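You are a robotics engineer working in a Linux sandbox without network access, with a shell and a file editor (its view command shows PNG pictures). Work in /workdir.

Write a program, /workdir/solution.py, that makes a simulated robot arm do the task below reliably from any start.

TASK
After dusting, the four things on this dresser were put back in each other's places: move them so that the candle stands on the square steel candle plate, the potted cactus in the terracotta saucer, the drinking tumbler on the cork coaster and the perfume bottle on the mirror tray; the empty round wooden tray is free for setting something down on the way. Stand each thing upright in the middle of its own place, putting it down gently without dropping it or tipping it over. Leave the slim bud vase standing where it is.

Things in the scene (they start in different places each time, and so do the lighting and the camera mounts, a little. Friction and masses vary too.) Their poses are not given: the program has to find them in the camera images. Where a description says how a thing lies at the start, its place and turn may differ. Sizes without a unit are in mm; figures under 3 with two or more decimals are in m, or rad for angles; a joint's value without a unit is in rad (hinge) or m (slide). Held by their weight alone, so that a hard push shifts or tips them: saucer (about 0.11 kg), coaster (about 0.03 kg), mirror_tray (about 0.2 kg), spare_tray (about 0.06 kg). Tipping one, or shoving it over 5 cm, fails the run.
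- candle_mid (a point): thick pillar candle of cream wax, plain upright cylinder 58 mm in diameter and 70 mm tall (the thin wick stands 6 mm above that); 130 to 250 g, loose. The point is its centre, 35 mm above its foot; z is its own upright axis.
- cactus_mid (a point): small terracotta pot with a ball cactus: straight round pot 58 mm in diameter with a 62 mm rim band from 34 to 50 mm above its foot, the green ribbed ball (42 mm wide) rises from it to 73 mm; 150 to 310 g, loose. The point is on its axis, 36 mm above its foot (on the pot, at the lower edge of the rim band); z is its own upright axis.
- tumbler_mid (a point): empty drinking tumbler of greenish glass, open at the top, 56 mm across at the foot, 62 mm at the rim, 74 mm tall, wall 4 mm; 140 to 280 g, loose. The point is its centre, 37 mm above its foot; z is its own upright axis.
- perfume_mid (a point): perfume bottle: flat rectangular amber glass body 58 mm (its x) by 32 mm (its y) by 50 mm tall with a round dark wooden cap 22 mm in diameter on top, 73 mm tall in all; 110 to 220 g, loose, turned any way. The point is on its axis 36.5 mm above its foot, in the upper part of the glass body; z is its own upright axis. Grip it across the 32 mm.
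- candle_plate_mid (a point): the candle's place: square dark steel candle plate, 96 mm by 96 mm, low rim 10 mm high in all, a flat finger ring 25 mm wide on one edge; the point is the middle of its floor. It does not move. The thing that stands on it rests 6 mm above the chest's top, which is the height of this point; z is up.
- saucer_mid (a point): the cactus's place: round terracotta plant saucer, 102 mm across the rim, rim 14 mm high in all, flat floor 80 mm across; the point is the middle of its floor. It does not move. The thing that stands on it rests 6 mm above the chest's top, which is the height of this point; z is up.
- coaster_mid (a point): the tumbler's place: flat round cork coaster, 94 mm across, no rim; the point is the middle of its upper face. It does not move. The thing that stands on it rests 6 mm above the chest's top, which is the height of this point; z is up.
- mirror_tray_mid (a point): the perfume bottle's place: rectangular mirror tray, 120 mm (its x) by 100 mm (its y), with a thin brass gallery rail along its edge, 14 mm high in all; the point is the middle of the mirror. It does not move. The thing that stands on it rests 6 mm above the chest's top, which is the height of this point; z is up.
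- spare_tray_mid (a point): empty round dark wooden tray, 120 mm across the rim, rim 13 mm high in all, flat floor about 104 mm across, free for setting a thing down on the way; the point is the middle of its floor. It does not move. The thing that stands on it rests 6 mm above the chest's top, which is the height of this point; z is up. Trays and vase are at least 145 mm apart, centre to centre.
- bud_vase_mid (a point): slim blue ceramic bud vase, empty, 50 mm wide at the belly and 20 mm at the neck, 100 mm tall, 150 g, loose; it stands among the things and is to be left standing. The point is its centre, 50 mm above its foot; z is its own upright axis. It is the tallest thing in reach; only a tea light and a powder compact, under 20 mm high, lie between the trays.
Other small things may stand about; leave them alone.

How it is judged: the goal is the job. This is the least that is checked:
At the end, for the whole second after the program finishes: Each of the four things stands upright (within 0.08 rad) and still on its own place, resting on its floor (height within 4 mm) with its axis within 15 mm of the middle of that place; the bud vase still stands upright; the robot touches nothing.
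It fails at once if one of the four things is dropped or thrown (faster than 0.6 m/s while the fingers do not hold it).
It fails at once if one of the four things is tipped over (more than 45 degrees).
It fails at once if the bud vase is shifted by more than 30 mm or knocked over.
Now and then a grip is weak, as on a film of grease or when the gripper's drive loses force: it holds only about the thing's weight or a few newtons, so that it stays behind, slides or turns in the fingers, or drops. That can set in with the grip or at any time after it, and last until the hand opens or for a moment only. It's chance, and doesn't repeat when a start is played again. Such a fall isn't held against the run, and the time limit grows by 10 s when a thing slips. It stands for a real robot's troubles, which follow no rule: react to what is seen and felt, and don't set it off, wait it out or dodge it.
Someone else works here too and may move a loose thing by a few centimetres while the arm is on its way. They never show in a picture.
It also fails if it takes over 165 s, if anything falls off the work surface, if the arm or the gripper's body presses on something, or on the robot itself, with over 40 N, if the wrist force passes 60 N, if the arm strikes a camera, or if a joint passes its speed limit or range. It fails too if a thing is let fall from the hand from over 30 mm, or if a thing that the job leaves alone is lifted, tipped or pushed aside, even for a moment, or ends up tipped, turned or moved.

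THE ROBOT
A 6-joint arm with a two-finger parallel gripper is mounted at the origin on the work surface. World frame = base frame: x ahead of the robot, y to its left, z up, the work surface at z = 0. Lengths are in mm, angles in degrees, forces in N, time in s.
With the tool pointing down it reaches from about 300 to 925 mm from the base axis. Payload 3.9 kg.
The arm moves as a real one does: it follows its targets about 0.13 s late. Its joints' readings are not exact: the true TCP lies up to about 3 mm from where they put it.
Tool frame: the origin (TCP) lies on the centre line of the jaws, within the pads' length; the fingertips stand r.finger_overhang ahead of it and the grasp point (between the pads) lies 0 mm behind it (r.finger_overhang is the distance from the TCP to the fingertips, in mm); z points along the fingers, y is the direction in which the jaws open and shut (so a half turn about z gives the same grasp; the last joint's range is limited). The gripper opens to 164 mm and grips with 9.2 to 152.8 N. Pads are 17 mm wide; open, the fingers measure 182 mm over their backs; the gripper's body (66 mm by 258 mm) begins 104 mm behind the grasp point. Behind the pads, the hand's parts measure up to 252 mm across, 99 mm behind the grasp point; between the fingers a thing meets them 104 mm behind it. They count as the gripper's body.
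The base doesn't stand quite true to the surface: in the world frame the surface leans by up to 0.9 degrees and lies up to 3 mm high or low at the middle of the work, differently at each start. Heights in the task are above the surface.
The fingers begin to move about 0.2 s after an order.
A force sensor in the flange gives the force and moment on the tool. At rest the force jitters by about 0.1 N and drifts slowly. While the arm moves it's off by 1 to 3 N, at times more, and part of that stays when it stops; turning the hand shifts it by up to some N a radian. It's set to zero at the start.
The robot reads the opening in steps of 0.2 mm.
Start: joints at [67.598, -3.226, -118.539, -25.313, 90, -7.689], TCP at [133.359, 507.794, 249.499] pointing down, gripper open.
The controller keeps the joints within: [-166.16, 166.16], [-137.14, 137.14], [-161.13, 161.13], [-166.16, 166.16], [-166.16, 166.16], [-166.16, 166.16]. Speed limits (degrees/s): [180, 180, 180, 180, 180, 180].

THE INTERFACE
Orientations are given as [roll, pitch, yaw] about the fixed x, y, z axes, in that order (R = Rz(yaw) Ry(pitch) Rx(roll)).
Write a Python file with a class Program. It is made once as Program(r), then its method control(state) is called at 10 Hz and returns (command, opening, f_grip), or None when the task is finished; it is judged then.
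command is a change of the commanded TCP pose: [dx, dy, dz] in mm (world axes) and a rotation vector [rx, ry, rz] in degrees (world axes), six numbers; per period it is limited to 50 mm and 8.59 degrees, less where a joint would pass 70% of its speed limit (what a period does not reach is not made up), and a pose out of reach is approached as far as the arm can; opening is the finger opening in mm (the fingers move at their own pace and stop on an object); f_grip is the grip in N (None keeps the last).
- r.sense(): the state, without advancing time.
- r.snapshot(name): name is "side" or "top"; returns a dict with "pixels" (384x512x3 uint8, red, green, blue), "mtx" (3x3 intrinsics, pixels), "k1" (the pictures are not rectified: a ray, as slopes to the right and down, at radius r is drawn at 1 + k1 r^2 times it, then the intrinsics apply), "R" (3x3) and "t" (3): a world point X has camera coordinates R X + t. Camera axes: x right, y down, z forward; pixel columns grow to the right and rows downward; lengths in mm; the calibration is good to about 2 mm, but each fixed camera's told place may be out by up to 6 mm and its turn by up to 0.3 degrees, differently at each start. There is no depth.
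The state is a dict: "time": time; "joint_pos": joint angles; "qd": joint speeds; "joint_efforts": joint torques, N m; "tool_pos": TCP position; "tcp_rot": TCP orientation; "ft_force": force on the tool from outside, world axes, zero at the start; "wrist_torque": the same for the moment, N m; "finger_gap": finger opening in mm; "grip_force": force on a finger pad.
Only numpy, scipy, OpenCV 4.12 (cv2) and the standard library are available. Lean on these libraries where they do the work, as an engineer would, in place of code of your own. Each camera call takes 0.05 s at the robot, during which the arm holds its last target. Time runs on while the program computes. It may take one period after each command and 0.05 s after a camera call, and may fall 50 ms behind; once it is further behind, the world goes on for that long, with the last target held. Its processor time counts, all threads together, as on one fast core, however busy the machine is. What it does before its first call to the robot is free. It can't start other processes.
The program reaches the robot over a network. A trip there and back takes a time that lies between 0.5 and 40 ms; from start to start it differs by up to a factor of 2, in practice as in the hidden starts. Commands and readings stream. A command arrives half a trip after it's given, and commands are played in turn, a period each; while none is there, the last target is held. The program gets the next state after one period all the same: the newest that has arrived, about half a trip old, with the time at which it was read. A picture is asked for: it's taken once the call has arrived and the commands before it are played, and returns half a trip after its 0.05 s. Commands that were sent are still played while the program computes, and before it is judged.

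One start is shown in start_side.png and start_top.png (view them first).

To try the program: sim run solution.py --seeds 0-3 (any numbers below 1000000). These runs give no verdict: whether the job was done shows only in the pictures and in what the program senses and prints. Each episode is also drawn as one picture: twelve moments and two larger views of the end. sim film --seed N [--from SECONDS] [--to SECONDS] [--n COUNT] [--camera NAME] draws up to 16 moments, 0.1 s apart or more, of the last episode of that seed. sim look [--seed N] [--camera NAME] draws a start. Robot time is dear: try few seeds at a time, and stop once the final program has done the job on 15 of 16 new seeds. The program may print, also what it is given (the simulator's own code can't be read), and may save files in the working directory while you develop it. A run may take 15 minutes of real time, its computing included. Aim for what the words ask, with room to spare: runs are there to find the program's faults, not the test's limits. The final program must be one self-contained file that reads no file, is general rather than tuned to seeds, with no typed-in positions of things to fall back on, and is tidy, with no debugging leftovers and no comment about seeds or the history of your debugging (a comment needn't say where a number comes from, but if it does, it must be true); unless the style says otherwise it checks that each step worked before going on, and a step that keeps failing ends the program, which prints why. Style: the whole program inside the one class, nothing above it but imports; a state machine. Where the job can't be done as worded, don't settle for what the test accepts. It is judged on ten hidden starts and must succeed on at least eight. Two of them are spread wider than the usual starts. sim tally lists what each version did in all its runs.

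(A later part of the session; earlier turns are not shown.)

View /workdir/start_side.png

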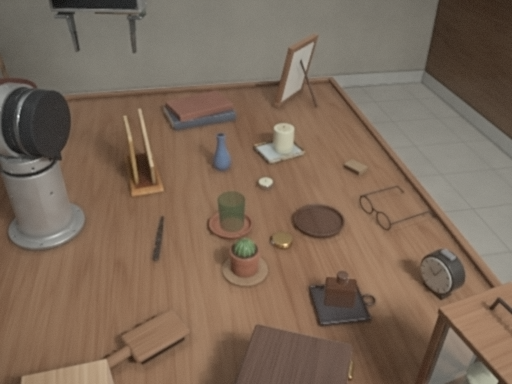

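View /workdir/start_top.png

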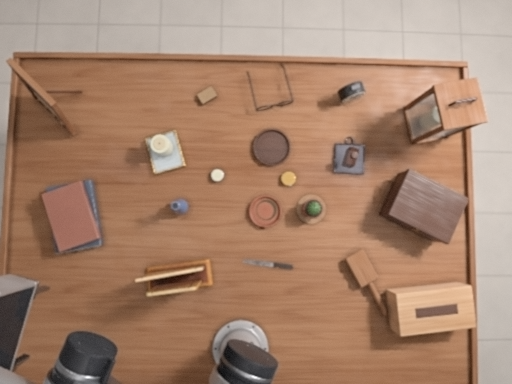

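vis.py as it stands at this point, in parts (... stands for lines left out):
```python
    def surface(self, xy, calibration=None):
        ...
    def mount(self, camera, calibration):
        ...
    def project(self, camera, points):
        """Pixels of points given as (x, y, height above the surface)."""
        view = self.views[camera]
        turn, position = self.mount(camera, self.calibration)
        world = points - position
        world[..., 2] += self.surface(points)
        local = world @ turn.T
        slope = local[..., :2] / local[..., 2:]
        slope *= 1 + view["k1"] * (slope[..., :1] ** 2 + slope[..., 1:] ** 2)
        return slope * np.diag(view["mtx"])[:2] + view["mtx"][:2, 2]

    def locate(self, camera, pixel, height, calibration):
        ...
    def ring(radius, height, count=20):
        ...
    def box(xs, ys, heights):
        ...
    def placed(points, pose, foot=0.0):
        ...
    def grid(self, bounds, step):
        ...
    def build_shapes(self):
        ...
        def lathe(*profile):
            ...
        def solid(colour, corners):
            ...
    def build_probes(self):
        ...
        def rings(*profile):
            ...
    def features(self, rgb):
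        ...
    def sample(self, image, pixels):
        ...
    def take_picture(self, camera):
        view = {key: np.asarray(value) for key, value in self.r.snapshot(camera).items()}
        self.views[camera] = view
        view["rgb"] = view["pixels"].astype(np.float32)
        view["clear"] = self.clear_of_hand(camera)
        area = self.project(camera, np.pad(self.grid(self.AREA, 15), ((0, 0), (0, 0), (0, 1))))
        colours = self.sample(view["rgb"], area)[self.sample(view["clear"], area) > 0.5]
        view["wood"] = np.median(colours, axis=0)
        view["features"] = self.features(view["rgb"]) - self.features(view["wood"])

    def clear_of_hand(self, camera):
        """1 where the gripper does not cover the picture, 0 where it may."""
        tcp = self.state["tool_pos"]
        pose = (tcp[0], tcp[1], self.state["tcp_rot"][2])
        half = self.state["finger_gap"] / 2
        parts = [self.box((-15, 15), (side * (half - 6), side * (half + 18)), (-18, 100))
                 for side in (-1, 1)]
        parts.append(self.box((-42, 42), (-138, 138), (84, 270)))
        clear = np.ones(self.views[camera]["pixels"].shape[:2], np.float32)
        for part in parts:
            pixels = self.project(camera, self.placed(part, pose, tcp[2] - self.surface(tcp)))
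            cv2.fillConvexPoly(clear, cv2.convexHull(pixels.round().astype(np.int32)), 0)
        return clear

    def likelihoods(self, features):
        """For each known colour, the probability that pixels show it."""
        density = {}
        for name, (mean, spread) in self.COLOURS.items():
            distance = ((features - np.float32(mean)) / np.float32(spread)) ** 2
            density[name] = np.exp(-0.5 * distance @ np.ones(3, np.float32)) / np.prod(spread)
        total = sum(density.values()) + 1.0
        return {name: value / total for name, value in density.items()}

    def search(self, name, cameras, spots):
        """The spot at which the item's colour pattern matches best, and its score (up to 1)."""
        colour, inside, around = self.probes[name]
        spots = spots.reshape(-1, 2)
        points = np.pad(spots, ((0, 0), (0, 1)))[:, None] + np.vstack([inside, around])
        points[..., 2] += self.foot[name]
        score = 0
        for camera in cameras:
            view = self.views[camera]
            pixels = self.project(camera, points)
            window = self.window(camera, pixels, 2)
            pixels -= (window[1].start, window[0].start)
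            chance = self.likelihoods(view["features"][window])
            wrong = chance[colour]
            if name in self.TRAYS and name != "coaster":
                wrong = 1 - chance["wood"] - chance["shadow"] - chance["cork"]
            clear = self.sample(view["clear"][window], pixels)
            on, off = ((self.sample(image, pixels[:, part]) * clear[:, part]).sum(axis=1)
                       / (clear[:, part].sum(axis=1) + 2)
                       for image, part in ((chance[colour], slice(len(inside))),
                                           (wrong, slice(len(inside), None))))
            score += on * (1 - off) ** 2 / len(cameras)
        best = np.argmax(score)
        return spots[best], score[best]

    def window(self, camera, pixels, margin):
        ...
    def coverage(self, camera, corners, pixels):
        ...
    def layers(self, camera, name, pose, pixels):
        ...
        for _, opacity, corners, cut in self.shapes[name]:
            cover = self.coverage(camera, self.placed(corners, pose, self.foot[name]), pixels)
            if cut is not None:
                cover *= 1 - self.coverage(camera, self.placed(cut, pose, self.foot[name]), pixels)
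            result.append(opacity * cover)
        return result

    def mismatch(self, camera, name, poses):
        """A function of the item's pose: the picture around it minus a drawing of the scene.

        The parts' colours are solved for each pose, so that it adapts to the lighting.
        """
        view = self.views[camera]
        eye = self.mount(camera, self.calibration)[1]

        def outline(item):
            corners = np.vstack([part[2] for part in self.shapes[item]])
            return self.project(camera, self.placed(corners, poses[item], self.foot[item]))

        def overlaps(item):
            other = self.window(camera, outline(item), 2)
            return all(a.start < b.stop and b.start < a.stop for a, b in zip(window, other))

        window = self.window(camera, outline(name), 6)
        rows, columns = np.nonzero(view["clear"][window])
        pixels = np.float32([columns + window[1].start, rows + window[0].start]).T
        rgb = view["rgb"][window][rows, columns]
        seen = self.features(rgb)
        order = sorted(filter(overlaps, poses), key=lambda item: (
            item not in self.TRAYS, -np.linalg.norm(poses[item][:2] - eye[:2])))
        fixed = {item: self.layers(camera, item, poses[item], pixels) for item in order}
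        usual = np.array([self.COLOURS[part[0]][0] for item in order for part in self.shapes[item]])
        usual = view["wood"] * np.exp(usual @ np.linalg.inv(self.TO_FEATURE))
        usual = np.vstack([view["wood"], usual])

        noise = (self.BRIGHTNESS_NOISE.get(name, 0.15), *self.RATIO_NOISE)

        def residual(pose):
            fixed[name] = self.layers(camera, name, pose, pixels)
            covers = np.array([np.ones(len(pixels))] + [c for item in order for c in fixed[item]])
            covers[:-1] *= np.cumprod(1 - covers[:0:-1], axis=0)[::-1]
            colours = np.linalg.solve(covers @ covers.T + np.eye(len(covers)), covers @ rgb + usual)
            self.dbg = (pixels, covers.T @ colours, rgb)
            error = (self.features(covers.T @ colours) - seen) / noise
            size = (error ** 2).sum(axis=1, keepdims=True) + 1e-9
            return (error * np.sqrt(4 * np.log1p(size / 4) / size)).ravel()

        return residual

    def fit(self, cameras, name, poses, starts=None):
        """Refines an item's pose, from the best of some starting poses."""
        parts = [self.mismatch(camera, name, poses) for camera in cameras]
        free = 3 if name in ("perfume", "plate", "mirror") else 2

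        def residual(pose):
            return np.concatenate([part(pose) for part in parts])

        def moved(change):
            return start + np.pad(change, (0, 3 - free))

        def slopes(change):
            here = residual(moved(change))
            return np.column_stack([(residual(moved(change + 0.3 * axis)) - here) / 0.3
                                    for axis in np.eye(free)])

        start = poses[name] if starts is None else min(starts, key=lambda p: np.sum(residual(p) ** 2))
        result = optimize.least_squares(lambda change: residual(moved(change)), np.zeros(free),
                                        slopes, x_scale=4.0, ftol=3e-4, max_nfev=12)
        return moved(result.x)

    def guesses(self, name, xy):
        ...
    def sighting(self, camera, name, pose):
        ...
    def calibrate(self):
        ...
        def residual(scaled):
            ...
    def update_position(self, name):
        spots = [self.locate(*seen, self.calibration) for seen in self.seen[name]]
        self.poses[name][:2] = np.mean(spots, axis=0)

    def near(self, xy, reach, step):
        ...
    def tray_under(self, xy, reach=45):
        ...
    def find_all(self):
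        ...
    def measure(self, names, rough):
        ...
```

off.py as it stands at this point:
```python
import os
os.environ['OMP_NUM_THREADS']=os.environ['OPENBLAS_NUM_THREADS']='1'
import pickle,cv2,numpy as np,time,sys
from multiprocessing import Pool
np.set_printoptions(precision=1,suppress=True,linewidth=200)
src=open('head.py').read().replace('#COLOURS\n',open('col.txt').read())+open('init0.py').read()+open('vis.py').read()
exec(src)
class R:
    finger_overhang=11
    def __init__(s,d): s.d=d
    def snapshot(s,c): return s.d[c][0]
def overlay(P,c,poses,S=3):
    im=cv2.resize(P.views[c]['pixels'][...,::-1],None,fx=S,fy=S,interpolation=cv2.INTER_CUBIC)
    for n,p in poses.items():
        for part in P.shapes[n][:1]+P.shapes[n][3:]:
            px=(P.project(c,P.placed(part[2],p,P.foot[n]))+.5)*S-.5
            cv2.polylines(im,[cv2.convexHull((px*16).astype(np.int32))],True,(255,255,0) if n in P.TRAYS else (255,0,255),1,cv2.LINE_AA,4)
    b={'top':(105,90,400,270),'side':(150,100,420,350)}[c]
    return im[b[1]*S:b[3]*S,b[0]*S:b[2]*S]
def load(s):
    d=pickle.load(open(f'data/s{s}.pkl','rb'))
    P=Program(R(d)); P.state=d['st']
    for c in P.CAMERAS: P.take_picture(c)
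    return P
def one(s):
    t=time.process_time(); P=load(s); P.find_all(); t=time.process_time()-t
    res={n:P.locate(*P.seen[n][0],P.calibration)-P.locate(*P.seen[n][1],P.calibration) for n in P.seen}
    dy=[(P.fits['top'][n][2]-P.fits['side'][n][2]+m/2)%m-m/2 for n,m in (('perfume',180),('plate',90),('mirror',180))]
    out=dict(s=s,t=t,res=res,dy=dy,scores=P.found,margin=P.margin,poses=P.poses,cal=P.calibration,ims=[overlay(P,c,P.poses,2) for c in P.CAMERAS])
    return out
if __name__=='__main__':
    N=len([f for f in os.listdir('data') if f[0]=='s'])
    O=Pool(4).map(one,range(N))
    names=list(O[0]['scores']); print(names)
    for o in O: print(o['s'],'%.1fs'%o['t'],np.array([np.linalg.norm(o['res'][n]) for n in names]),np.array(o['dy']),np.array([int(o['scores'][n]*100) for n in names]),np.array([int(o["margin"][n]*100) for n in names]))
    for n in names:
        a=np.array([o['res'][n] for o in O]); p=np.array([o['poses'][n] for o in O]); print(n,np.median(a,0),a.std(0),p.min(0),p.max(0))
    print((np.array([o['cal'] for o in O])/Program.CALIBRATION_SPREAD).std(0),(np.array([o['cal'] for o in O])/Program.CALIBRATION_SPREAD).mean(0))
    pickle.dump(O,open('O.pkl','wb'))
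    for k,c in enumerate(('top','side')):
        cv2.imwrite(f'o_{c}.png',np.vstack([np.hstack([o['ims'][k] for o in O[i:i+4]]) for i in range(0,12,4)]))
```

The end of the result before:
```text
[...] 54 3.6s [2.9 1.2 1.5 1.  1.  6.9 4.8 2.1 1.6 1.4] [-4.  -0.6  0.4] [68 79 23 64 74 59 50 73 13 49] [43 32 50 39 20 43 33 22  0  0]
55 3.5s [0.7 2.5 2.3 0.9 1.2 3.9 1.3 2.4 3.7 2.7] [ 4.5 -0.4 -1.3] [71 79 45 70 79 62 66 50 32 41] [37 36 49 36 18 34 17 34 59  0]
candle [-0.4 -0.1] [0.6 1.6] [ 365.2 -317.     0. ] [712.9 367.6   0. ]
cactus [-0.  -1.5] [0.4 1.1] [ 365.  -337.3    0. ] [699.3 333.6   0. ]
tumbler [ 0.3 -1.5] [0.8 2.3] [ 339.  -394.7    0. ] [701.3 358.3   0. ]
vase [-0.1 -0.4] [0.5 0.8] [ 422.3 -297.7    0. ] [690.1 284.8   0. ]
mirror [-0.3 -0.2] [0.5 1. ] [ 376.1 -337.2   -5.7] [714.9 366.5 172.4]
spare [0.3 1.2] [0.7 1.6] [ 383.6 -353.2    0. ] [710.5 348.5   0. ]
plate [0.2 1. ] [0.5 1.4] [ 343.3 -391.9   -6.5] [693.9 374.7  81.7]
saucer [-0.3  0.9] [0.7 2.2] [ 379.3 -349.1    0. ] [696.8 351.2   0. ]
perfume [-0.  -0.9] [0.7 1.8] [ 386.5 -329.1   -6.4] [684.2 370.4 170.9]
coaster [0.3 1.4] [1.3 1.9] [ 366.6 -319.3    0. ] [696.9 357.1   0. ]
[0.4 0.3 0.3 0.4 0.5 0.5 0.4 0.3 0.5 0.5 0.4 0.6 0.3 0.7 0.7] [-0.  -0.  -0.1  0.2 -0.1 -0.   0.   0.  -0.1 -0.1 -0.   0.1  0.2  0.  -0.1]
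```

```bash
cd /workdir; python3 - <<'E'
s=open('vis.py').read()
s=s.replace('''        score = 0
        for camera''','''        score = 1
        for camera''').replace('''            score += on * (1 - off) ** 2 / len(cameras)
        return score
''','''            score *= 0.1 + on * (1 - off) ** 2
        return score ** (1 / len(cameras)) - 0.1
''').replace("(distance(self.poses) > 70))\n        occ","(distance(self.poses) > 95))\n        occ")
a=s.index('    def clear_of_hand'); b=s.index('    def likelihoods')
s=s[:a]+'''    def clear_of_robot(self, camera):
        """1 where the robot does not cover the picture, 0 where it may."""
        tcp = self.state["tool_pos"]
        hand, half = (tcp[0], tcp[1], self.state["tcp_rot"][2]), self.state["finger_gap"] / 2
        parts = [self.box((-14, 14), (side * (half - 3), side * (half + 16)), (-16, 100))
                 for side in (-1, 1)]
        parts.append(self.box((-42, 42), (-138, 138), (88, 270)))
        parts = [self.placed(part, hand, tcp[2] - self.surface(tcp)) for part in parts]
        swing, lean = self.state["joint_pos"][0], np.radians(self.state["joint_pos"][1])
        reach = np.hypot(*tcp[:2])
        wrist = self.box((reach - 310, reach - 160), (-130, 130), (tcp[2] + 270, tcp[2] + 430))
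        elbow = self.box((-80, 80), (-130, 130), (-80, 80)) + (423 * np.sin(lean), 0, 220 + 423 * np.cos(lean))
        link = self.box((reach - 230, reach + 50), (10, 130), (tcp[2] + 250, tcp[2] + 440))
        parts += [self.placed(part, (0, 0, swing)) for part in (np.vstack([elbow, wrist]), link)]
        clear = np.ones(self.views[camera]["pixels"].shape[:2], np.float32)
        for part in parts:
            pixels = self.project(camera, part)
            cv2.fillConvexPoly(clear, cv2.convexHull(pixels.round().astype(np.int32)), 0)
        return clear

'''+s[b:]
s=s.replace("clear_of_hand","clear_of_robot")
s=s.replace("        slope *= 1 + view[\"k1\"] * (slope[..., :1] ** 2 + slope[..., 1:] ** 2)","        slope *= 1 + view[\"k1\"] * np.minimum(slope[..., :1] ** 2 + slope[..., 1:] ** 2, 2)")
s=s.replace('''        self.poses[name][:2] = np.mean(spots, axis=0)''','''        weights = [2 if seen[0] == "top" and name in self.TRAYS else 1 for seen in self.seen[name]]
        self.poses[name][:2] = np.average(spots, axis=0, weights=weights)''')
s+='''
    def cameras_on(self, name):
        """The cameras in which the robot leaves enough of an item uncovered."""
        points = self.placed(self.probes[name][1], self.poses[name], self.foot[name])
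        return [camera for camera, least in (("top", 0.98), ("side", 0.6)) if self.sample(
            self.views[camera]["clear"], self.project(camera, points)[None]).mean() > least]

    def track(self, name, reach=70):
        """Updates a standing item's pose. False if it cannot be seen near where it was."""
        cameras = self.cameras_on(name)
        if not cameras:
            return False
        pose, starts = self.poses[name], None
        if name not in self.TRAYS:
            spots = self.near(pose, reach, 5)
            for other in (*self.HOME, "vase"):
                if other != name:
                    spots = spots[np.linalg.norm(spots - self.poses[other][:2], axis=1) > 45]
            xy, score = self.search(name, ["side"] if name == "tumbler" and "side" in cameras else cameras, spots)
            self.note("track", name, cameras, xy - pose[:2], score)
            if score < 0.08:
                return False
            starts = [pose] + self.guesses(name, xy)
            self.poses[name] = np.append(xy, pose[2])
            self.foot[name] = self.FLOOR if name != "vase" and self.tray_under(xy, 60) else 0.0
        self.poses[name] = self.fit(cameras, name, self.poses, starts)
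        self.seen[name] = [self.sighting(camera, name, self.poses[name]) for camera in cameras]
        self.note("  ->", name, self.poses[name] - pose)
        return True

    def foot_in_hand(self, name):
        """Height of the held thing's foot above the surface, as the side camera sees it."""
        self.take_picture("side")
        tcp = self.state["tool_pos"]
        self.poses[name] = np.array([tcp[0], tcp[1], self.yaw])
        self.foot[name] = tcp[2] - self.surface(tcp) - self.GRIP_HEIGHT[name]
        residual = self.mismatch("side", name, self.poses, 14)
        feet, costs = np.arange(self.foot[name] + 6, -3, -2.0), []
        for self.foot[name] in feet:
            costs.append(np.sum(residual(self.poses[name]) ** 2))
        self.foot[name] = feet[np.argmin(costs)]
        return self.foot[name]
'''
s=s.replace("def mismatch(self, camera, name, poses):","def mismatch(self, camera, name, poses, margin=6):").replace("outline(name), 6)","outline(name), margin)")
open('vis.py','w').write(s)
E
cat >> head.py <<'E'

    PERIOD = 0.1
    GRIP = 20.0
    GRIP_HEIGHT = {"candle": 42, "cactus": 40, "tumbler": 42, "perfume": 34}
    WIDTH = {"candle": 58, "cactus": 62, "tumbler": 60, "perfume": 32}
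    TRAVEL_HEIGHT = 140
    CENTRED = 6.0
E
cat > ctl.py <<'E'

    # ------------------------------------------------------------------ state machine

    def __init__(self, r):
        self.r = r
        self.shapes, self.probes = self.build_shapes(), self.build_probes()
        self.calibration = np.zeros(15)
        self.views, self.poses, self.seen = {}, {}, {}
        self.pairs, self.releases, self.touches = [], [], []
        self.tint = dict.fromkeys(self.CAMERAS, 0)
        self.foot = {name: self.FLOOR if name in self.HOME else 0.0 for name in self.SIZE}
        self.failures = {}
        self.state = self.steps = self.thing = self.goal = None
        self.phase = "start"

    def note(self, *a):
        pass

    def control(self, state):
        """Runs the current phase: a generator of commands that returns the next phase's name."""
        self.state = state
        while self.phase:
            if self.steps is None:
                self.note("PHASE", self.phase, self.thing, self.goal)
                self.steps = getattr(self, "phase_" + self.phase)()
            try:
                return next(self.steps), self.opening, self.GRIP
            except StopIteration as finished:
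                self.phase, self.steps = finished.value, None
        return None

    def retry(self, problem, phase):
        """Names the phase that recovers from a problem, unless it has come up too often."""
        self.failures[problem] = self.failures.get(problem, 0) + 1
        if self.failures[problem] > 3:
            print("Giving up:", problem)
            return "stop"
        print(f"{self.state['time']:.0f} s: {problem}; trying again")
        return phase

    def phase_start(self):
        self.target, self.yaw = self.state["tool_pos"].copy(), self.state["tcp_rot"][2]
        self.lookout, self.opening = self.target.copy(), self.state["finger_gap"]
        yield from self.wait(0.1)
        self.look()
        self.find_all()
        self.map_clutter()
        self.note({k: v.round(1).tolist() for k, v in self.poses.items()}, self.calibration)
        return "choose"

    def phase_choose(self):
        yield from ()
        move = self.next_move()
        if move is None:
            return "survey"
        self.thing, self.goal = move
        return "approach"

    def phase_approach(self):
        thing = self.thing
        yaw = self.grip_yaw(thing)
        self.opening = self.WIDTH[thing] + 60
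        aim = self.poses[thing].copy()
        yield from self.travel(aim, yaw)
        self.look()
        if not self.track(thing):
            return self.retry(f"the {thing} is not where it was", "survey")
        for name in (*self.HOME, "vase", self.goal):
            if name != thing:
                self.track(name)
        if np.linalg.norm(self.poses[thing][:2] - aim[:2]) > 10:
            return self.retry(f"the {thing} was moved", "choose")
        return "grasp"

    def phase_grasp(self):
        thing = self.thing
        pose, height = self.poses[thing], self.foot[thing] + self.GRIP_HEIGHT[thing]
        yield from self.move([self.at(pose, 105)], 150, self.grip_yaw(thing))
        rest = self.state["ft_force"][2]
        if (yield from self.move([self.at(pose, height)], 70, alarm=lambda: self.state["ft_force"][2] - rest > 5)):
            yield from self.rise()
            return self.retry(f"the fingers met something above the {thing}", "survey")
        yield from self.settle()
        self.empty_force = self.state["ft_force"].copy()
        self.opening = 0
        yield from self.fingers()
        self.gap = self.state["finger_gap"]
        self.note("gap", self.gap, self.state["grip_force"], self.state["ft_force"] - self.empty_force)
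        if abs(self.gap - self.WIDTH[thing]) > 5:
            yield from self.let_go()
            return self.retry(f"the grasp of the {thing} missed", "survey")
        self.picked = self.state["tool_pos"] - (0, 0, self.foot[thing])
        return "lift"

    def phase_lift(self):
        thing = self.thing
        self.route, self.carry_height = self.plan_route(thing, self.target[:2], self.poses[self.goal][:2])
        self.note("route", self.carry_height, self.route.round().tolist())
        yield from self.move([self.at(self.target, self.carry_height + self.GRIP_HEIGHT[thing])], 60)
        yield from self.settle()
        sag = self.carry_height - self.foot_in_hand(thing)
        self.note("sag", sag, self.state["ft_force"] - self.empty_force)
        if sag > 8:
            return self.retry(f"the {thing} slid in the fingers", "lower")
        return "carry"

    def phase_carry(self):
        thing = self.thing
        height = self.carry_height + self.GRIP_HEIGHT[thing]
        if (yield from self.move([self.at(xy, height) for xy in self.route], 150, alarm=self.grip_lost)):
            return self.retry(f"the {thing} slipped on the way", "lower")
        yield from self.settle()
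        sag = self.carry_height - self.foot_in_hand(thing)
        self.note("sag", sag, self.state["ft_force"] - self.empty_force)
        return "lower"

    def phase_lower(self):
        thing = self.thing
        yield from self.settle()
        floor = self.FLOOR if self.tray_under(self.target, 60) else 0.0
        if self.carry_height > 40:
            yield from self.move([self.at(self.target, 35 + self.GRIP_HEIGHT[thing])], 100)
            yield from self.settle()
        lowest = self.at(self.target, floor + self.GRIP_HEIGHT[thing] - 8)[2]
        rest = self.state["ft_force"][2]
        while self.target[2] > lowest and self.state["ft_force"][2] - rest < 2.5 and not self.grip_lost():
            yield self.step(self.target - (0, 0, 1.2))
        touch = self.state["tool_pos"].copy()
        self.note("touch", touch[2] - lowest - 8, self.state["ft_force"][2] - rest)
        yield self.step(np.append(self.target[:2], touch[2]))
        yield from self.wait(0.2)
        self.released = self.state["tool_pos"].copy()
        self.poses[thing], self.foot[thing] = np.append(self.released[:2], self.yaw), floor
        yield from self.let_go()
        return "check"

    def phase_check(self):
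        thing = self.thing
        yield from self.settle()
        self.look()
        if not self.track(thing):
            return self.retry(f"the {thing} is not where it was set down", "survey")
        axis = np.array([np.sin(np.radians(self.yaw)), -np.cos(np.radians(self.yaw))])
        self.note("RELEASE", thing, self.poses[thing][:2] - self.released[:2], "home", self.poses[thing][:2] - self.poses[self.goal][:2])
        if np.linalg.norm(self.poses[thing][:2] - self.released[:2]) < 14:
            self.releases += [(seen, axis, self.released[:2]) for seen in self.seen[thing]]
            self.calibrate()
        return "choose"

    def phase_survey(self):
        yield from self.travel(self.lookout, 90, self.lookout[2])
        self.look()
        for name in (*self.HOME, "vase", *self.TRAYS):
            if not self.track(name, 150):
                return self.retry(f"the {name} cannot be found", "survey")
        self.note("FINAL", {t: (self.poses[t][:2] - self.poses[h][:2]).round(1).tolist() for t, h in self.HOME.items()})
        if self.next_move():
            return "choose"
        print("Done: all four things stand on their own places.")
        return None

    def phase_stop(self):
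        yield from self.let_go()
        return None

    # ------------------------------------------------------------------ planning

    def apart(self, a, b):
        return np.linalg.norm(self.poses[a][:2] - self.poses[b][:2])

    def next_move(self):
        """The next (thing, tray) to carry out, or None when everything is home."""
        def free(tray, thing):
            return all(self.apart(other, tray) > 85 for other in self.HOME if other != thing)

        astray = [t for t, home in self.HOME.items() if self.apart(t, home) > self.CENTRED]
        ready = [t for t in astray if free(self.HOME[t], t)]
        if ready:
            return ready[0], self.HOME[ready[0]]
        blocking = [t for t in astray if any(self.apart(t, self.HOME[o]) <= 85 for o in astray if o != t)]
        for thing in blocking:
            for tray in ("spare", *self.TRAYS):
                if free(tray, None):
                    return thing, tray
        return None

    def grip_yaw(self, thing):
        """Hand yaw for a grasp; 90 degrees leaves the side camera the best view."""
        pose = self.poses[thing]
        if thing == "perfume":
            return (pose[2] + 65) % 180 - 65
        others = np.array([self.poses[n][:2] for n in (*self.HOME, "vase") if n != thing])

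        def room(yaw):
            fingers = self.placed(self.box((0,), (-65, 65), (0,)), (*pose[:2], yaw))[:, None, :2]
            return min(np.linalg.norm(fingers - others, axis=2).min(), 65)

        return max((90, 70, 110, 50, 30, 10, -10, -30, -50), key=room)

    def map_clutter(self):
        """Marks the floor-plan cells in which something other than the tracked items lies."""
        self.cells = self.grid(self.AREA, 5)
        view = self.views["top"]
        smooth = cv2.GaussianBlur(view["features"], (0, 0), 0.8)
        chance = self.likelihoods("top", (slice(None), slice(None)))
        odd = (chance["wood"] + chance["shadow"] < 0.2).astype(np.uint8)
        for name, pose in self.poses.items():
            corners = np.vstack([part[2] for part in self.shapes[name]])
            hull = cv2.convexHull(self.project("top", self.placed(corners, pose, self.foot[name])).round().astype(np.int32))
            cv2.fillConvexPoly(odd, hull, 0)
            cv2.polylines(odd, [hull], True, 0, 6)
        odd = cv2.morphologyEx(odd, cv2.MORPH_OPEN, np.ones((2, 2), np.uint8))
        pixels = self.project("top", np.pad(self.cells, ((0, 0), (0, 0), (0, 1)), constant_values=10))
        self.clutter_distance = 5 * ndimage.distance_transform_edt(self.sample(odd, pixels) == 0)

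    def plan_route(self, thing, start, end):
        """Waypoints that go round other things, and the foot height that clears what is left."""
        cells = self.cells

        def gap(names):
            return np.min([np.linalg.norm(cells - self.poses[n][:2], axis=2) - self.SIZE[n][0]
                           for n in names], axis=0)

        tall = gap([n for n in (*self.HOME, "vase") if n != thing]) - 42
        passed = [t for t in self.TRAYS if t not in (self.tray_under(start), self.tray_under(end))]
        trays, clutter = gap(passed) - 31, self.clutter_distance - 31
        used = cv2.convexHull(np.float32([self.poses[n][:2] for n in (*self.TRAYS, "vase")]))
        inside = np.zeros(cells.shape[:2], np.uint8)
        cv2.fillConvexPoly(inside, ((used[..., ::-1] - cells[0, 0, ::-1]) / 5).round().astype(np.int32), 1)
        outside = 5 * ndimage.distance_transform_edt(inside == 0)
        height = np.select([tall < 10, outside > 100, clutter < 8], [125, 125, 32], 25)
        cost = (1 + 60 * (height > 100) + 6 * np.clip(1 - tall / 35, 0, 1) + 2 * np.clip(1 - trays / 10, 0, 1)
                + 4 * np.clip(1 - clutter / 20, 0, 1) + 2 * np.clip(outside / 50 - 1, 0, 1))
        index = np.arange(cost.size).reshape(cost.shape)
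        links = [(index[:-1], index[1:], 1), (index[:, :-1], index[:, 1:], 1),
                 (index[:-1, :-1], index[1:, 1:], 2 ** 0.5), (index[1:, :-1], index[:-1, 1:], 2 ** 0.5)]
        a, b = (np.concatenate([link[k].ravel() for link in links]) for k in (0, 1))
        lengths = np.concatenate([np.full(link[0].size, link[2]) for link in links])
        graph = sparse.csr_matrix((lengths * (cost.flat[a] + cost.flat[b]), (a, b)), shape=(cost.size,) * 2)
        first, last = (np.argmin(np.linalg.norm(cells - xy, axis=2)) for xy in (start, end))
        towards = csgraph.dijkstra(graph, False, last, return_predecessors=True)[1]
        path = [first]
        while path[-1] != last:
            path.append(towards[path[-1]])
        route = ndimage.gaussian_filter1d(cells.reshape(-1, 2)[path], 2.5, axis=0, mode="nearest")
        return np.vstack([route[3:-3:3], end]), height.flat[path].max()

    # ------------------------------------------------------------------ motion

    def look(self):
        for camera in self.CAMERAS:
            self.take_picture(camera)

    def at(self, xy, height):
        return np.append(xy[:2], self.surface(np.asarray(xy)) + height)

    def step(self, target, yaw=None):
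        turn = 0.0 if yaw is None else yaw - self.yaw
        command = np.concatenate([target - self.target, (0, 0, turn)])
        self.target, self.yaw = target, self.yaw + turn
        return command

    def wait(self, seconds):
        for _ in range(round(seconds / self.PERIOD)):
            yield np.zeros(6)

    def settle(self):
        """Waits until the arm has caught up with its target."""
        for _ in range(8):
            yield np.zeros(6)
            if np.abs(self.state["qd"]).max() < 0.5:
                return

    def move(self, waypoints, speed, yaw=None, alarm=None):
        """Follows waypoints with a smooth start and stop. True if the alarm cut it short."""
        points = np.vstack([self.target, *waypoints])
        along = np.append(0, np.cumsum(np.linalg.norm(np.diff(points, axis=0), axis=1)))
        first_yaw, turn = self.yaw, 0.0 if yaw is None else yaw - self.yaw
        cruise = int(np.ceil(max(along[-1] / speed, abs(turn) / 70, 0.1) / self.PERIOD))
        pace = np.convolve(np.ones(cruise), np.hanning(int(4 + speed / 70))[1:-1])
        for share in np.cumsum(pace) / pace.sum():
            target = np.array([np.interp(share * along[-1], along, axis) for axis in points.T])
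            yield self.step(target, first_yaw + share * turn)
            if alarm and alarm():
                return True
        return False

    def rise(self):
        if self.target[2] < self.at(self.target, self.TRAVEL_HEIGHT - 5)[2]:
            yield from self.move([self.at(self.target, self.TRAVEL_HEIGHT)], 160)

    def travel(self, xy, yaw, height=TRAVEL_HEIGHT):
        """Takes the empty hand above a spot, keeping high outside the area of the trays."""
        yield from self.rise()
        end = self.at(xy, height)
        waypoints = [end]
        if abs(end[2] - self.target[2]) > 50:
            low, high = sorted((self.target, end), key=lambda point: point[2])
            waypoints.insert(0, np.append(low[:2] + 0.25 * (high - low)[:2], high[2]))
        yield from self.move(waypoints, 380, yaw)
        yield from self.settle()

    def fingers(self):
        """Waits until the fingers have stopped."""
        yield from self.wait(0.4)
        for _ in range(20):
            gap = self.state["finger_gap"]
            yield np.zeros(6)
            if abs(self.state["finger_gap"] - gap) < 0.3:
                return

    def let_go(self):
        self.opening = self.WIDTH[self.thing] + 44
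        yield from self.fingers()
        yield from self.rise()

    def grip_lost(self):
        return self.state["finger_gap"] < self.gap - 4
E
cat > build.py <<'E'
s=open('head.py').read().replace('#COLOURS\n',open('col.txt').read())+open('ctl.py').read()+open('vis.py').read()
open('dev.py','w').write(s+open('wrap.py').read())
E
cat > wrap.py <<'E'

import pickle
np.set_printoptions(precision=1,suppress=True,linewidth=250)
Base=Program
class Program(Base):
    def __init__(s,r):
        super().__init__(r); s.log=[]; s.pics=[]; s.txt=[]
    def note(s,*a):
        s.txt.append('%.1f '%s.state['time']+' '.join('%.2f'%x if isinstance(x,float) else str(x) for x in a))
    def retry(s,p,ph):
        s.note('RETRY',p); return super().retry(p,ph)
    def take_picture(s,c):
        super().take_picture(c); v=s.views[c]
        if not s.pics: s.key='%.3f'%v['t'][0]; print('KEY',s.key)
        s.pics.append(dict(c=c,st=s.state,view={k:v[k] for k in ('pixels','mtx','k1','R','t')},poses={k:p.copy() for k,p in s.poses.items()},foot=dict(s.foot),cal=s.calibration.copy(),tint=dict(s.tint),phase=s.phase,thing=s.thing,goal=s.goal))
    def control(s,st):
        c=super().control(st)
        s.log.append((st,s.phase,s.thing,s.target.copy()))
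        if c is None or (hasattr(s,'key') and st['time']>160 and not hasattr(s,'sv')): s.sv=1; s.save()
        elif hasattr(s,'key') and s.phase in('carry','lower','grasp','lift') and (len(s.log)%10==0): pickle.dump((s.log[-60:],s.txt),open(f'runs/k{s.key}.tail','wb'))
        return c
    def save(s): pickle.dump((s.log,s.pics,s.txt),open(f'runs/k{s.key}.pkl','wb'))
E
cat > go.sh <<'E'
python3 build.py; sim run dev.py --seeds $1 > run.log; python3 - <<'P'
import re,os,pickle
t=open('run.log').read(); print(t)
for s,k in re.findall(r'seed (\d+): .*?KEY (\S+)',t,re.S):
    if os.path.exists(f'runs/k{k}.pkl'):
        os.rename(f'runs/k{k}.pkl',f'runs/s{s}.pkl'); txt=pickle.load(open(f'runs/s{s}.pkl','rb'))[2]
    elif os.path.exists(f'runs/k{k}.tail'): txt=pickle.load(open(f'runs/k{k}.tail','rb'))[1]
    else: continue
    if os.path.exists(f'runs/k{k}.tail'): os.rename(f'runs/k{k}.tail',f'runs/s{s}.tail')
    open(f'runs/s{s}.txt','w').write('\n'.join(txt)+'\n')
P
E
mkdir -p runs; sed -i "s/open('init0.py')/open('ctl.py')/" off.py; python3 off.py | cut -c1-170; cat > t.py <<'E'
from off import *
O=pickle.load(open('O.pkl','rb'))
ims=[]
for s in range(12):
    P=load(s); o=O[s]; P.calibration=o['cal']; P.poses=o['poses']; P.measure_tint(); P.map_clutter()
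    im=overlay(P,'top',{},2).copy()
    f=lambda xy:((P.project('top',np.c_[xy,np.zeros(len(xy))])-(105,90))*2).astype(np.int32)
    for p in f(P.cells[P.clutter_distance==0]): cv2.circle(im,tuple(map(int,p)),1,(255,0,0),-1)
    hs=[]
    while (m:=P.next_move()):
        t=time.process_time(); r,h=P.plan_route(m[0],P.poses[m[0]][:2],P.poses[m[1]][:2]); t=time.process_time()-t
        cv2.polylines(im,[f(np.vstack([P.poses[m[0]][:2],r]))],False,(0,0,255) if h>100 else (0,255,0),1); hs.append(int(h))
        P.poses[m[0]]=P.poses[m[1]].copy()
    print(s,hs,t); ims.append(im)
cv2.imwrite('z.png',np.vstack([np.hstack(ims[i:i+3]) for i in range(0,12,3)]))
E
python3 t.py
```

View /workdir/z.png

```text
['candle', 'cactus', 'tumbler', 'vase', 'mirror', 'spare', 'plate', 'saucer', 'perfume', 'coaster']
0 4.9s [1.2 1.5 3.7 1.2 0.4 0.4 1.7 1.2 1.2 4.2] [ 0.5  0.1 -0.7] [50 78 20 65 69 61 51 48 33 41] [44 16 92 32 20 37 29 28  0  0]
1 4.4s [1.6 1.  1.7 2.1 1.1 3.  0.4 0.8 2.5 5.1] [-2.1 -1.2 -0.2] [53 53 47 51 83 64 28 19 43 21] [49 26 45 38 18 35 36 87  0  0]
2 5.1s [1.2 0.4 3.  1.3 0.5 1.1 4.4 2.2 0.9 4.1] [-2.9 -0.3 -0.4] [47 75 15 62 65 68 60 69 52 33] [45  4 58 33 27 31 27 22  0  0]
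3 5.1s [1.6 1.6 1.3 0.5 0.2 3.5 1.1 2.  2.  1.1] [ 7.7 -0.4 -0.3] [65 82 58 67 75 70 58 62 39 39] [41 17 48 36 20 34 16 25 55  0]
4 5.6s [1.2 2.2 1.4 1.  1.7 2.5 2.7 0.4 1.4 0.9] [-1.7  0.4 -0.2] [74 81 52 59 65 56 48 47 42 42] [30 31 55 38 32 35 32 29 66  0]
5 5.3s [1.3 0.7 3.  1.6 0.5 1.4 0.3 0.1 1.3 1.1] [-1.8 -0.4 -0.2] [67 83 17 73 78 72 44 55 54 31] [30 13 77 32 17 30 30 23  0  0]
6 5.5s [0.5 1.6 0.9 1.4 1.2 1.6 1.9 0.5 2.8 1.5] [-3.1  0.8  0.6] [42 68 50 49 77 77 62 47 46 22] [32 15 56 37 23 27 15 58  0  0]
7 4.7s [2.  1.5 6.4 2.9 0.9 2.3 2.4 1.  2.8 1.3] [ 0.2 -0.7  0.1] [65 80 12 70 72 65 44 51 40 39] [48 19 78 34 24 36 30 29  0  0]
8 3.8s [0.4 1.1 0.8 0.5 2.4 0.5 1.  1.2 7.8 0.9] [-4.2  0.4  1.1] [74 68 55 61 62 68 57 43 42 17] [26 23 60 36 24 41 19 40 50  0]
9 4.1s [0.3 1.8 0.9 1.1 0.4 0.7 1.5 2.8 0.2 3.2] [-5.3  0.6  0.3] [53 67 17 61 77 39 31 38 43 24] [31  6 63 27 22 74 39 73  0  0]
10 4.4s [0.6 2.  2.5 0.9 1.  2.8 1.1 1.1 1.1 3.6] [-0.4 -0.   0.1] [55 75 11 47 63 70 38 71 30 55] [40  0 56 36 20 37 30 19  0  0]
11 5.6s [1.  1.6 0.7 1.4 2.3 0.8 1.7 0.3 0.8 1.2] [-9.3  0.6 -0.1] [58 75 54 68 74 75 63 43 45 34] [24 16 54 29 14 30 19 33  0  0]
12 5.5s [0.8 0.3 2.4 0.7 0.3 4.5 5.1 3.6 2.4 3.3] [ 2.2  0.9 -1. ] [55 86 18 66 73 70 49 63 44 15] [43 18 64 27 18 30 26 19  0  0]
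13 4.9s [1.  0.9 1.1 0.6 0.3 2.6 0.5 0.1 1.1 2.9] [ 0.4 -0.4  0.1] [63 77 66 65 71 48 46 40 38 38] [33  8 34 28 25 57 27 34 42  0]
14 4.9s [0.4 1.  1.1 0.4 0.4 2.7 1.1 0.2 1.9 4.8] [ 1.9 -0.4 -0. ] [65 83 50 66 94 62 45 38 49 26] [31 11 59 33 21 39 28 36 54  0]
15 5.4s [6.3 0.9 1.1 0.4 0.9 1.3 0.8 0.5 0.5 2.2] [-5.8 -0.4 -0.2] [65 80 42 72 62 70 58 57 44 39] [32  9 45 25 29 34 23 25 39  0]
16 5.0s [1.1 1.5 1.2 1.4 1.3 1.5 0.7 0.2 0.6 0.3] [-0.7 -1.   0. ] [64 81 58 60 81 36 66 39 48 50] [27 30 48 33 21 37 17 29  0  0]
17 5.3s [2.  1.7 1.8 1.  0.5 1.3 0.9 1.  0.8 9.6] [-7.5 -0.2  0.2] [60 70 52 64 75 77 60 28 41 25] [33 23 58 25 23 30 16 44 56  0]
18 4.6s [6.5 0.  1.2 0.9 0.6 0.2 0.6 1.5 0.9 3.5] [-6.1  0.1 -0.5] [62 84 60 68 66 66 71 29 37 31] [46 14 45 31 26 29 17 47  0  0]
19 4.8s [0.7 1.  4.8 1.4 0.5 1.1 2.5 5.6 3.  3.7] [-4.  -0.3  0.1] [65 77 22 69 82 60 55 67 41 29] [31  9 39 23 20 33 30 20  0  0]
20 4.5s [1.2 2.4 1.  0.9 2.  2.5 0.5 0.8 3.1 1. ] [-5.4 -0.7 -0. ] [43 83 58 46 72 75 41 36 52 22] [69 16 46 48 22 33 19 45  0  0]
21 4.3s [0.4 3.6 5.3 0.9 0.2 1.2 1.1 1.  2.  0.3] [2.1 1.  0.2] [57 67 17 53 70 56 28 68 42 23] [37 12 38 27 23 46 42 19  0  0]
22 4.4s [1.5 2.5 1.4 1.2 1.3 3.2 1.7 0.2 1.6 0.3] [-8.5 -0.7  0.5] [66 78 15 72 63 50 34 58 15 37] [35  2 52 30 20 46 41 23  0  0]
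23 5.4s [1.3 0.9 0.4 0.6 1.1 1.  1.2 0.1 0.1 0.4] [-0.  -0.3 -0.1] [68 74 50 61 70 70 51 44 46 15] [28 21 54 38 22 30 18 30  0 73]
24 5.2s [1.4 1.2 4.3 0.5 0.5 0.6 1.  1.6 1.7 4.4] [ 1.8 -0.2  0. ] [45 51 15 59 72 29 46 48 60 27] [32 19 85 26 21 49 26 27  0  0]
25 4.0s [1.1 0.8 2.2 1.1 1.5 0.3 1.1 0.7 1.  2. ] [ 1.7 -1.1 -0.2] [71 73 50 64 88 67 65 42 43 29] [25 19 30 32 17 34 19 30  0  0]
26 4.2s [1.9 1.3 1.5 0.5 1.6 0.7 1.9 0.2 0.6 1.2] [ 0.3 -0.4 -0. ] [56 80 44 56 74 76 62 48 41 24] [28  8 51 29 22 39 18 41  0  0]
27 4.1s [2.3 4.3 1.3 2.1 0.7 1.4 1.1 1.5 2.8 2.3] [ 0.7  0.7 -0.2] [53 71 53 58 68 51 52 51 36 49] [52 22 52 35 21 40 21 28  0  0]
28 5.4s [1.8 2.4 4.1 1.1 1.1 1.2 0.8 1.5 1.4 1.8] [-0.1  0.7 -0.1] [62 85 15 68 53 76 59 80 46 25] [36 13 50 31 35 28 23 18  0  0]
29 5.2s [0.7 0.7 1.8 0.3 0.2 0.7 2.8 2.2 2.1 1.2] [1.5 0.1 0.6] [47 83 17 65 76 76 61 57 22 27] [41  2 58 33 23 33 27 29  0  0]
30 4.8s [0.1 1.7 1.8 0.5 0.9 2.1 1.4 0.9 1.2 2. ] [ 0.6 -0.3 -0.2] [57 78 22 65 88 24 59 62 28 29] [41  2 51 23 20 63 24 26  0  0]
31 4.3s [1.7 1.2 0.9 1.5 0.2 2.1 1.8 3.7 0.8 0.9] [-2.1 -1.  -0.5] [57 72 39 61 59 62 52 22 41 29] [38 18 74 39 23 41 21 61  0  0]
32 5.6s [0.7 3.6 2.  1.2 0.7 1.5 0.8 1.9 0.9 3. ] [ 3.  -0.8 -0.3] [62 77 58 66 74 48 64 44 47 51] [54 12 36 33 20 42 19 33 56  0]
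33 5.5s [1.9 3.2 5.6 0.5 1.3 2.8 0.  3.  2.  1. ] [-3.9  0.7  0.2] [55 81 15 58 92 71 47 52 29 32] [39  2 34 34 20 35 29 22  0  0]
34 4.5s [0.5 1.6 5.2 1.  0.8 1.  2.  3.1 0.7 2.3] [ 0.1 -0.2  0.8] [60 71 12 53 76 66 26 77 23 29] [44  2 40 35 22 63 27 21 63  0]
35 4.6s [1.1 0.4 2.4 0.7 1.4 1.5 1.2 1.6 3.3 2.7] [ 0.7 -0.4  0.1] [62 74 15 65 61 68 40 60 34 30] [33 13 51 26 24 37 34 19 25  0]
36 5.4s [0.8 2.1 0.5 0.7 0.6 1.2 2.5 0.4 3.7 3.2] [-1.5  0.1  0. ] [66 81 51 55 73 41 59 44 48 31] [33 14 48 44 22 61 19 32  0  0]
37 4.6s [1.3 0.9 1.2 0.4 1.1 1.9 3.2 1.1 1.8 3.4] [ 0.2 -2.4  0.5] [26 76 57 67 80 69 57 51 43 28] [48 19 56 27 21 28 20 29  0  0]
38 5.5s [0.4 3.7 0.7 0.7 2.3 2.8 0.8 1.3 0.9 2.5] [-2.4 -1.  -0.8] [60 81 45 72 71 71 67 41 35 48] [31 13 57 24 25 31 13 36 80  0]
39 5.1s [0.7 1.3 5.7 0.4 1.6 0.8 3.  1.  1.5 4.4] [-1.8 -0.3  0.9] [66 77 18 66 80 36 46 78 32 32] [44  6 61 23 23 54 24 18  0  0]
40 4.5s [2.1 2.9 0.9 0.8 0.7 5.5 0.5 1.9 3.2 1.3] [4.7 0.4 0.5] [38 63 47 29 30 38 35 38 40 19] [68 21 61 47 26 41 22 35  0  0]
41 5.2s [0.9 4.8 7.9 0.8 0.9 3.7 2.3 5.  2.4 1. ] [-3.1 -0.3  0.4] [48 53  9 66 71 60 46 71 29 47] [71  1 44 25 19 50 29 22  0  0]
42 5.0s [1.2 1.6 4.5 0.6 1.3 0.9 0.5 4.2 0.4 1.8] [ 0.7 -0.4 -0.1] [68 83 10 72 72 47 41 70 36 37] [32 21 53 31 23 53 29 18  0  0]
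43 4.7s [0.6 1.3 0.4 1.3 0.8 3.5 0.7 1.  1.7 0.9] [ 6.  -1.3  0.2] [54 76 59 56 66 50 46 56 57 42] [55 11 45 23 20 50 20 26  0  0]
44 3.8s [1.  0.7 1.6 0.6 1.2 1.4 0.7 0.5 0.4 1.5] [-1.3 -0.2 -0.2] [60 64 54 66 77 57 56 54 43 17] [40 28 57 29 20 35 18 46  0  0]
45 5.4s [2.6 1.3 0.4 0.7 1.1 1.3 0.8 1.5 1.3 1.2] [-7.1 -2.8  0.4] [60 70 37 60 77 61 63 35 51 28] [37 11 53 44 20 33 18 27  0  0]
46 4.6s [1.2 1.1 1.3 0.3 2.6 0.4 1.4 0.7 1.7 2.9] [ 1.2 -1.9 -0.5] [66 80 62 63 66 76 57 60 50 41] [27 12 50 38 25 28 22 28 47  0]
47 4.6s [0.9 1.9 3.7 1.2 0.6 2.8 0.5 1.3 1.6 2.6] [1.2 0.4 0.2] [52 69 14 57 75 68 53 56 51 27] [46 18 65 25 20 34 25 40  0  0]
48 5.7s [0.7 0.8 1.  1.  0.7 2.9 1.6 0.6 4.4 0.3] [ 1.6 -0.9  0.2] [72 79 61 67 72 49 60 42 48 45] [29 14 49 43 24 41 17 36  0  0]
49 5.3s [2.4 1.8 1.4 0.8 0.9 0.3 0.5 7.9 1.3 2.9] [-1.9 -0.3 -0.3] [68 79 12 57 75 55 39 37 26 27] [26  0 45 34 24 44 37 29  0  0]
50 3.8s [0.6 1.7 3.6 0.8 1.7 1.8 2.4 0.8 0.7 2.5] [-0.4 -0.2  0.9] [66 85 16 61 80 64 47 58 49 47] [33 13 70 55 24 38 36 27  0  0]
51 4.1s [0.9 1.7 4.  0.5 0.8 4.1 1.7 4.2 2.  4.3] [0.4 0.2 0.8] [42 80 14 63 56 51 52 52 41 41] [82 20 63 32 17 44 31 23  0  0]
52 3.7s [0.9 1.7 3.  0.5 1.1 0.7 0.9 1.4 2.4 2.6] [3.1 0.3 0.4] [42 82 17 60 70 69 46 27 44 41] [30  8 95 40 24 31 29 42 31 13]
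53 3.6s [1.1 4.5 1.4 0.6 1.  2.6 1.4 2.8 0.6 0.6] [ 2.2 -0.4 -0. ] [60 72 27 64 75 59 40 48 50 43] [44 13 88 35 26 41 39 27  0  0]
54 5.0s [3.5 1.2 2.1 1.  1.  7.2 4.9 1.9 1.6 1.7] [-4.  -0.7  0.3] [65 79 14 65 72 57 51 71 11 48] [32 18 60 36 21 38 32 22  0  0]
55 4.7s [0.7 2.5 2.2 0.9 1.2 4.  1.3 2.4 3.7 2.8] [ 4.5 -0.4 -1.3] [68 79 45 69 72 61 65 49 32 40] [40 20 48 32 19 34 15 34 58  0]
candle [-0.4 -0.1] [0.6 1.6] [ 365.2 -317.     0. ] [712.9 367.6   0. ]
cactus [-0.  -1.5] [0.4 1.1] [ 365.  -337.3    0. ] [699.3 333.6   0. ]
tumbler [ 0.4 -1.4] [0.9 2.1] [ 338.9 -394.6    0. ] [701.2 359.1   0. ]
vase [-0.1 -0.4] [0.5 0.8] [ 422.3 -297.8    0. ] [690.1 285.3   0. ]
mirror [-0.3 -0.1] [0.5 1. ] [ 375.9 -336.9   -5.7] [714.9 366.6 172.4]
spare [0.3 1.3] [0.7 1.5] [ 383.5 -353.     0. ] [710.5 348.6   0. ]
plate [0.2 1. ] [0.5 1.4] [ 343.4 -391.9   -6.5] [694.  373.9  81.7]
saucer [-0.3  0.9] [0.6 1.8] [ 379.1 -347.7    0. ] [696.8 351.3   0. ]
perfume [-0.  -0.9] [0.7 1.7] [ 386.5 -329.    -6.4] [684.2 371.2 170.9]
coaster [0.3 1.3] [1.3 1.8] [ 366.8 -319.2    0. ] [697.1 357.3   0. ]
[0.4 0.3 0.3 0.4 0.5 0.5 0.4 0.3 0.5 0.5 0.4 0.6 0.3 0.7 0.7] [-0.  -0.  -0.1  0.2 -0.1 -0.   0.   0.  -0.1 -0.1 -0.   0.1  0.2  0.  -0.1]
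0 [25, 25, 25, 25, 25, 25] 0.01019493699999996
1 [25, 25, 25, 25, 25] 0.010510902000000044
2 [25, 25, 25, 25, 25] 0.009678537999999959
3 [25, 25, 25, 25, 25, 32] 0.010108019000000024
4 [25, 32, 25, 25, 25, 25] 0.01897860099999993
5 [25, 32, 25, 25, 25] 0.010378095000000087
6 [25, 25, 25, 25, 32] 0.014386782000000098
7 [32, 25, 25, 25, 25] 0.013711648999999992
8 [25, 25, 25, 25, 25, 25] 0.015527993999999934
9 [25, 25, 25, 32, 25, 25] 0.013309641000000205
10 [25, 25, 32, 25, 25, 25] 0.014970987999999963
11 [25, 25, 32, 25, 25] 0.01471270800000024
```

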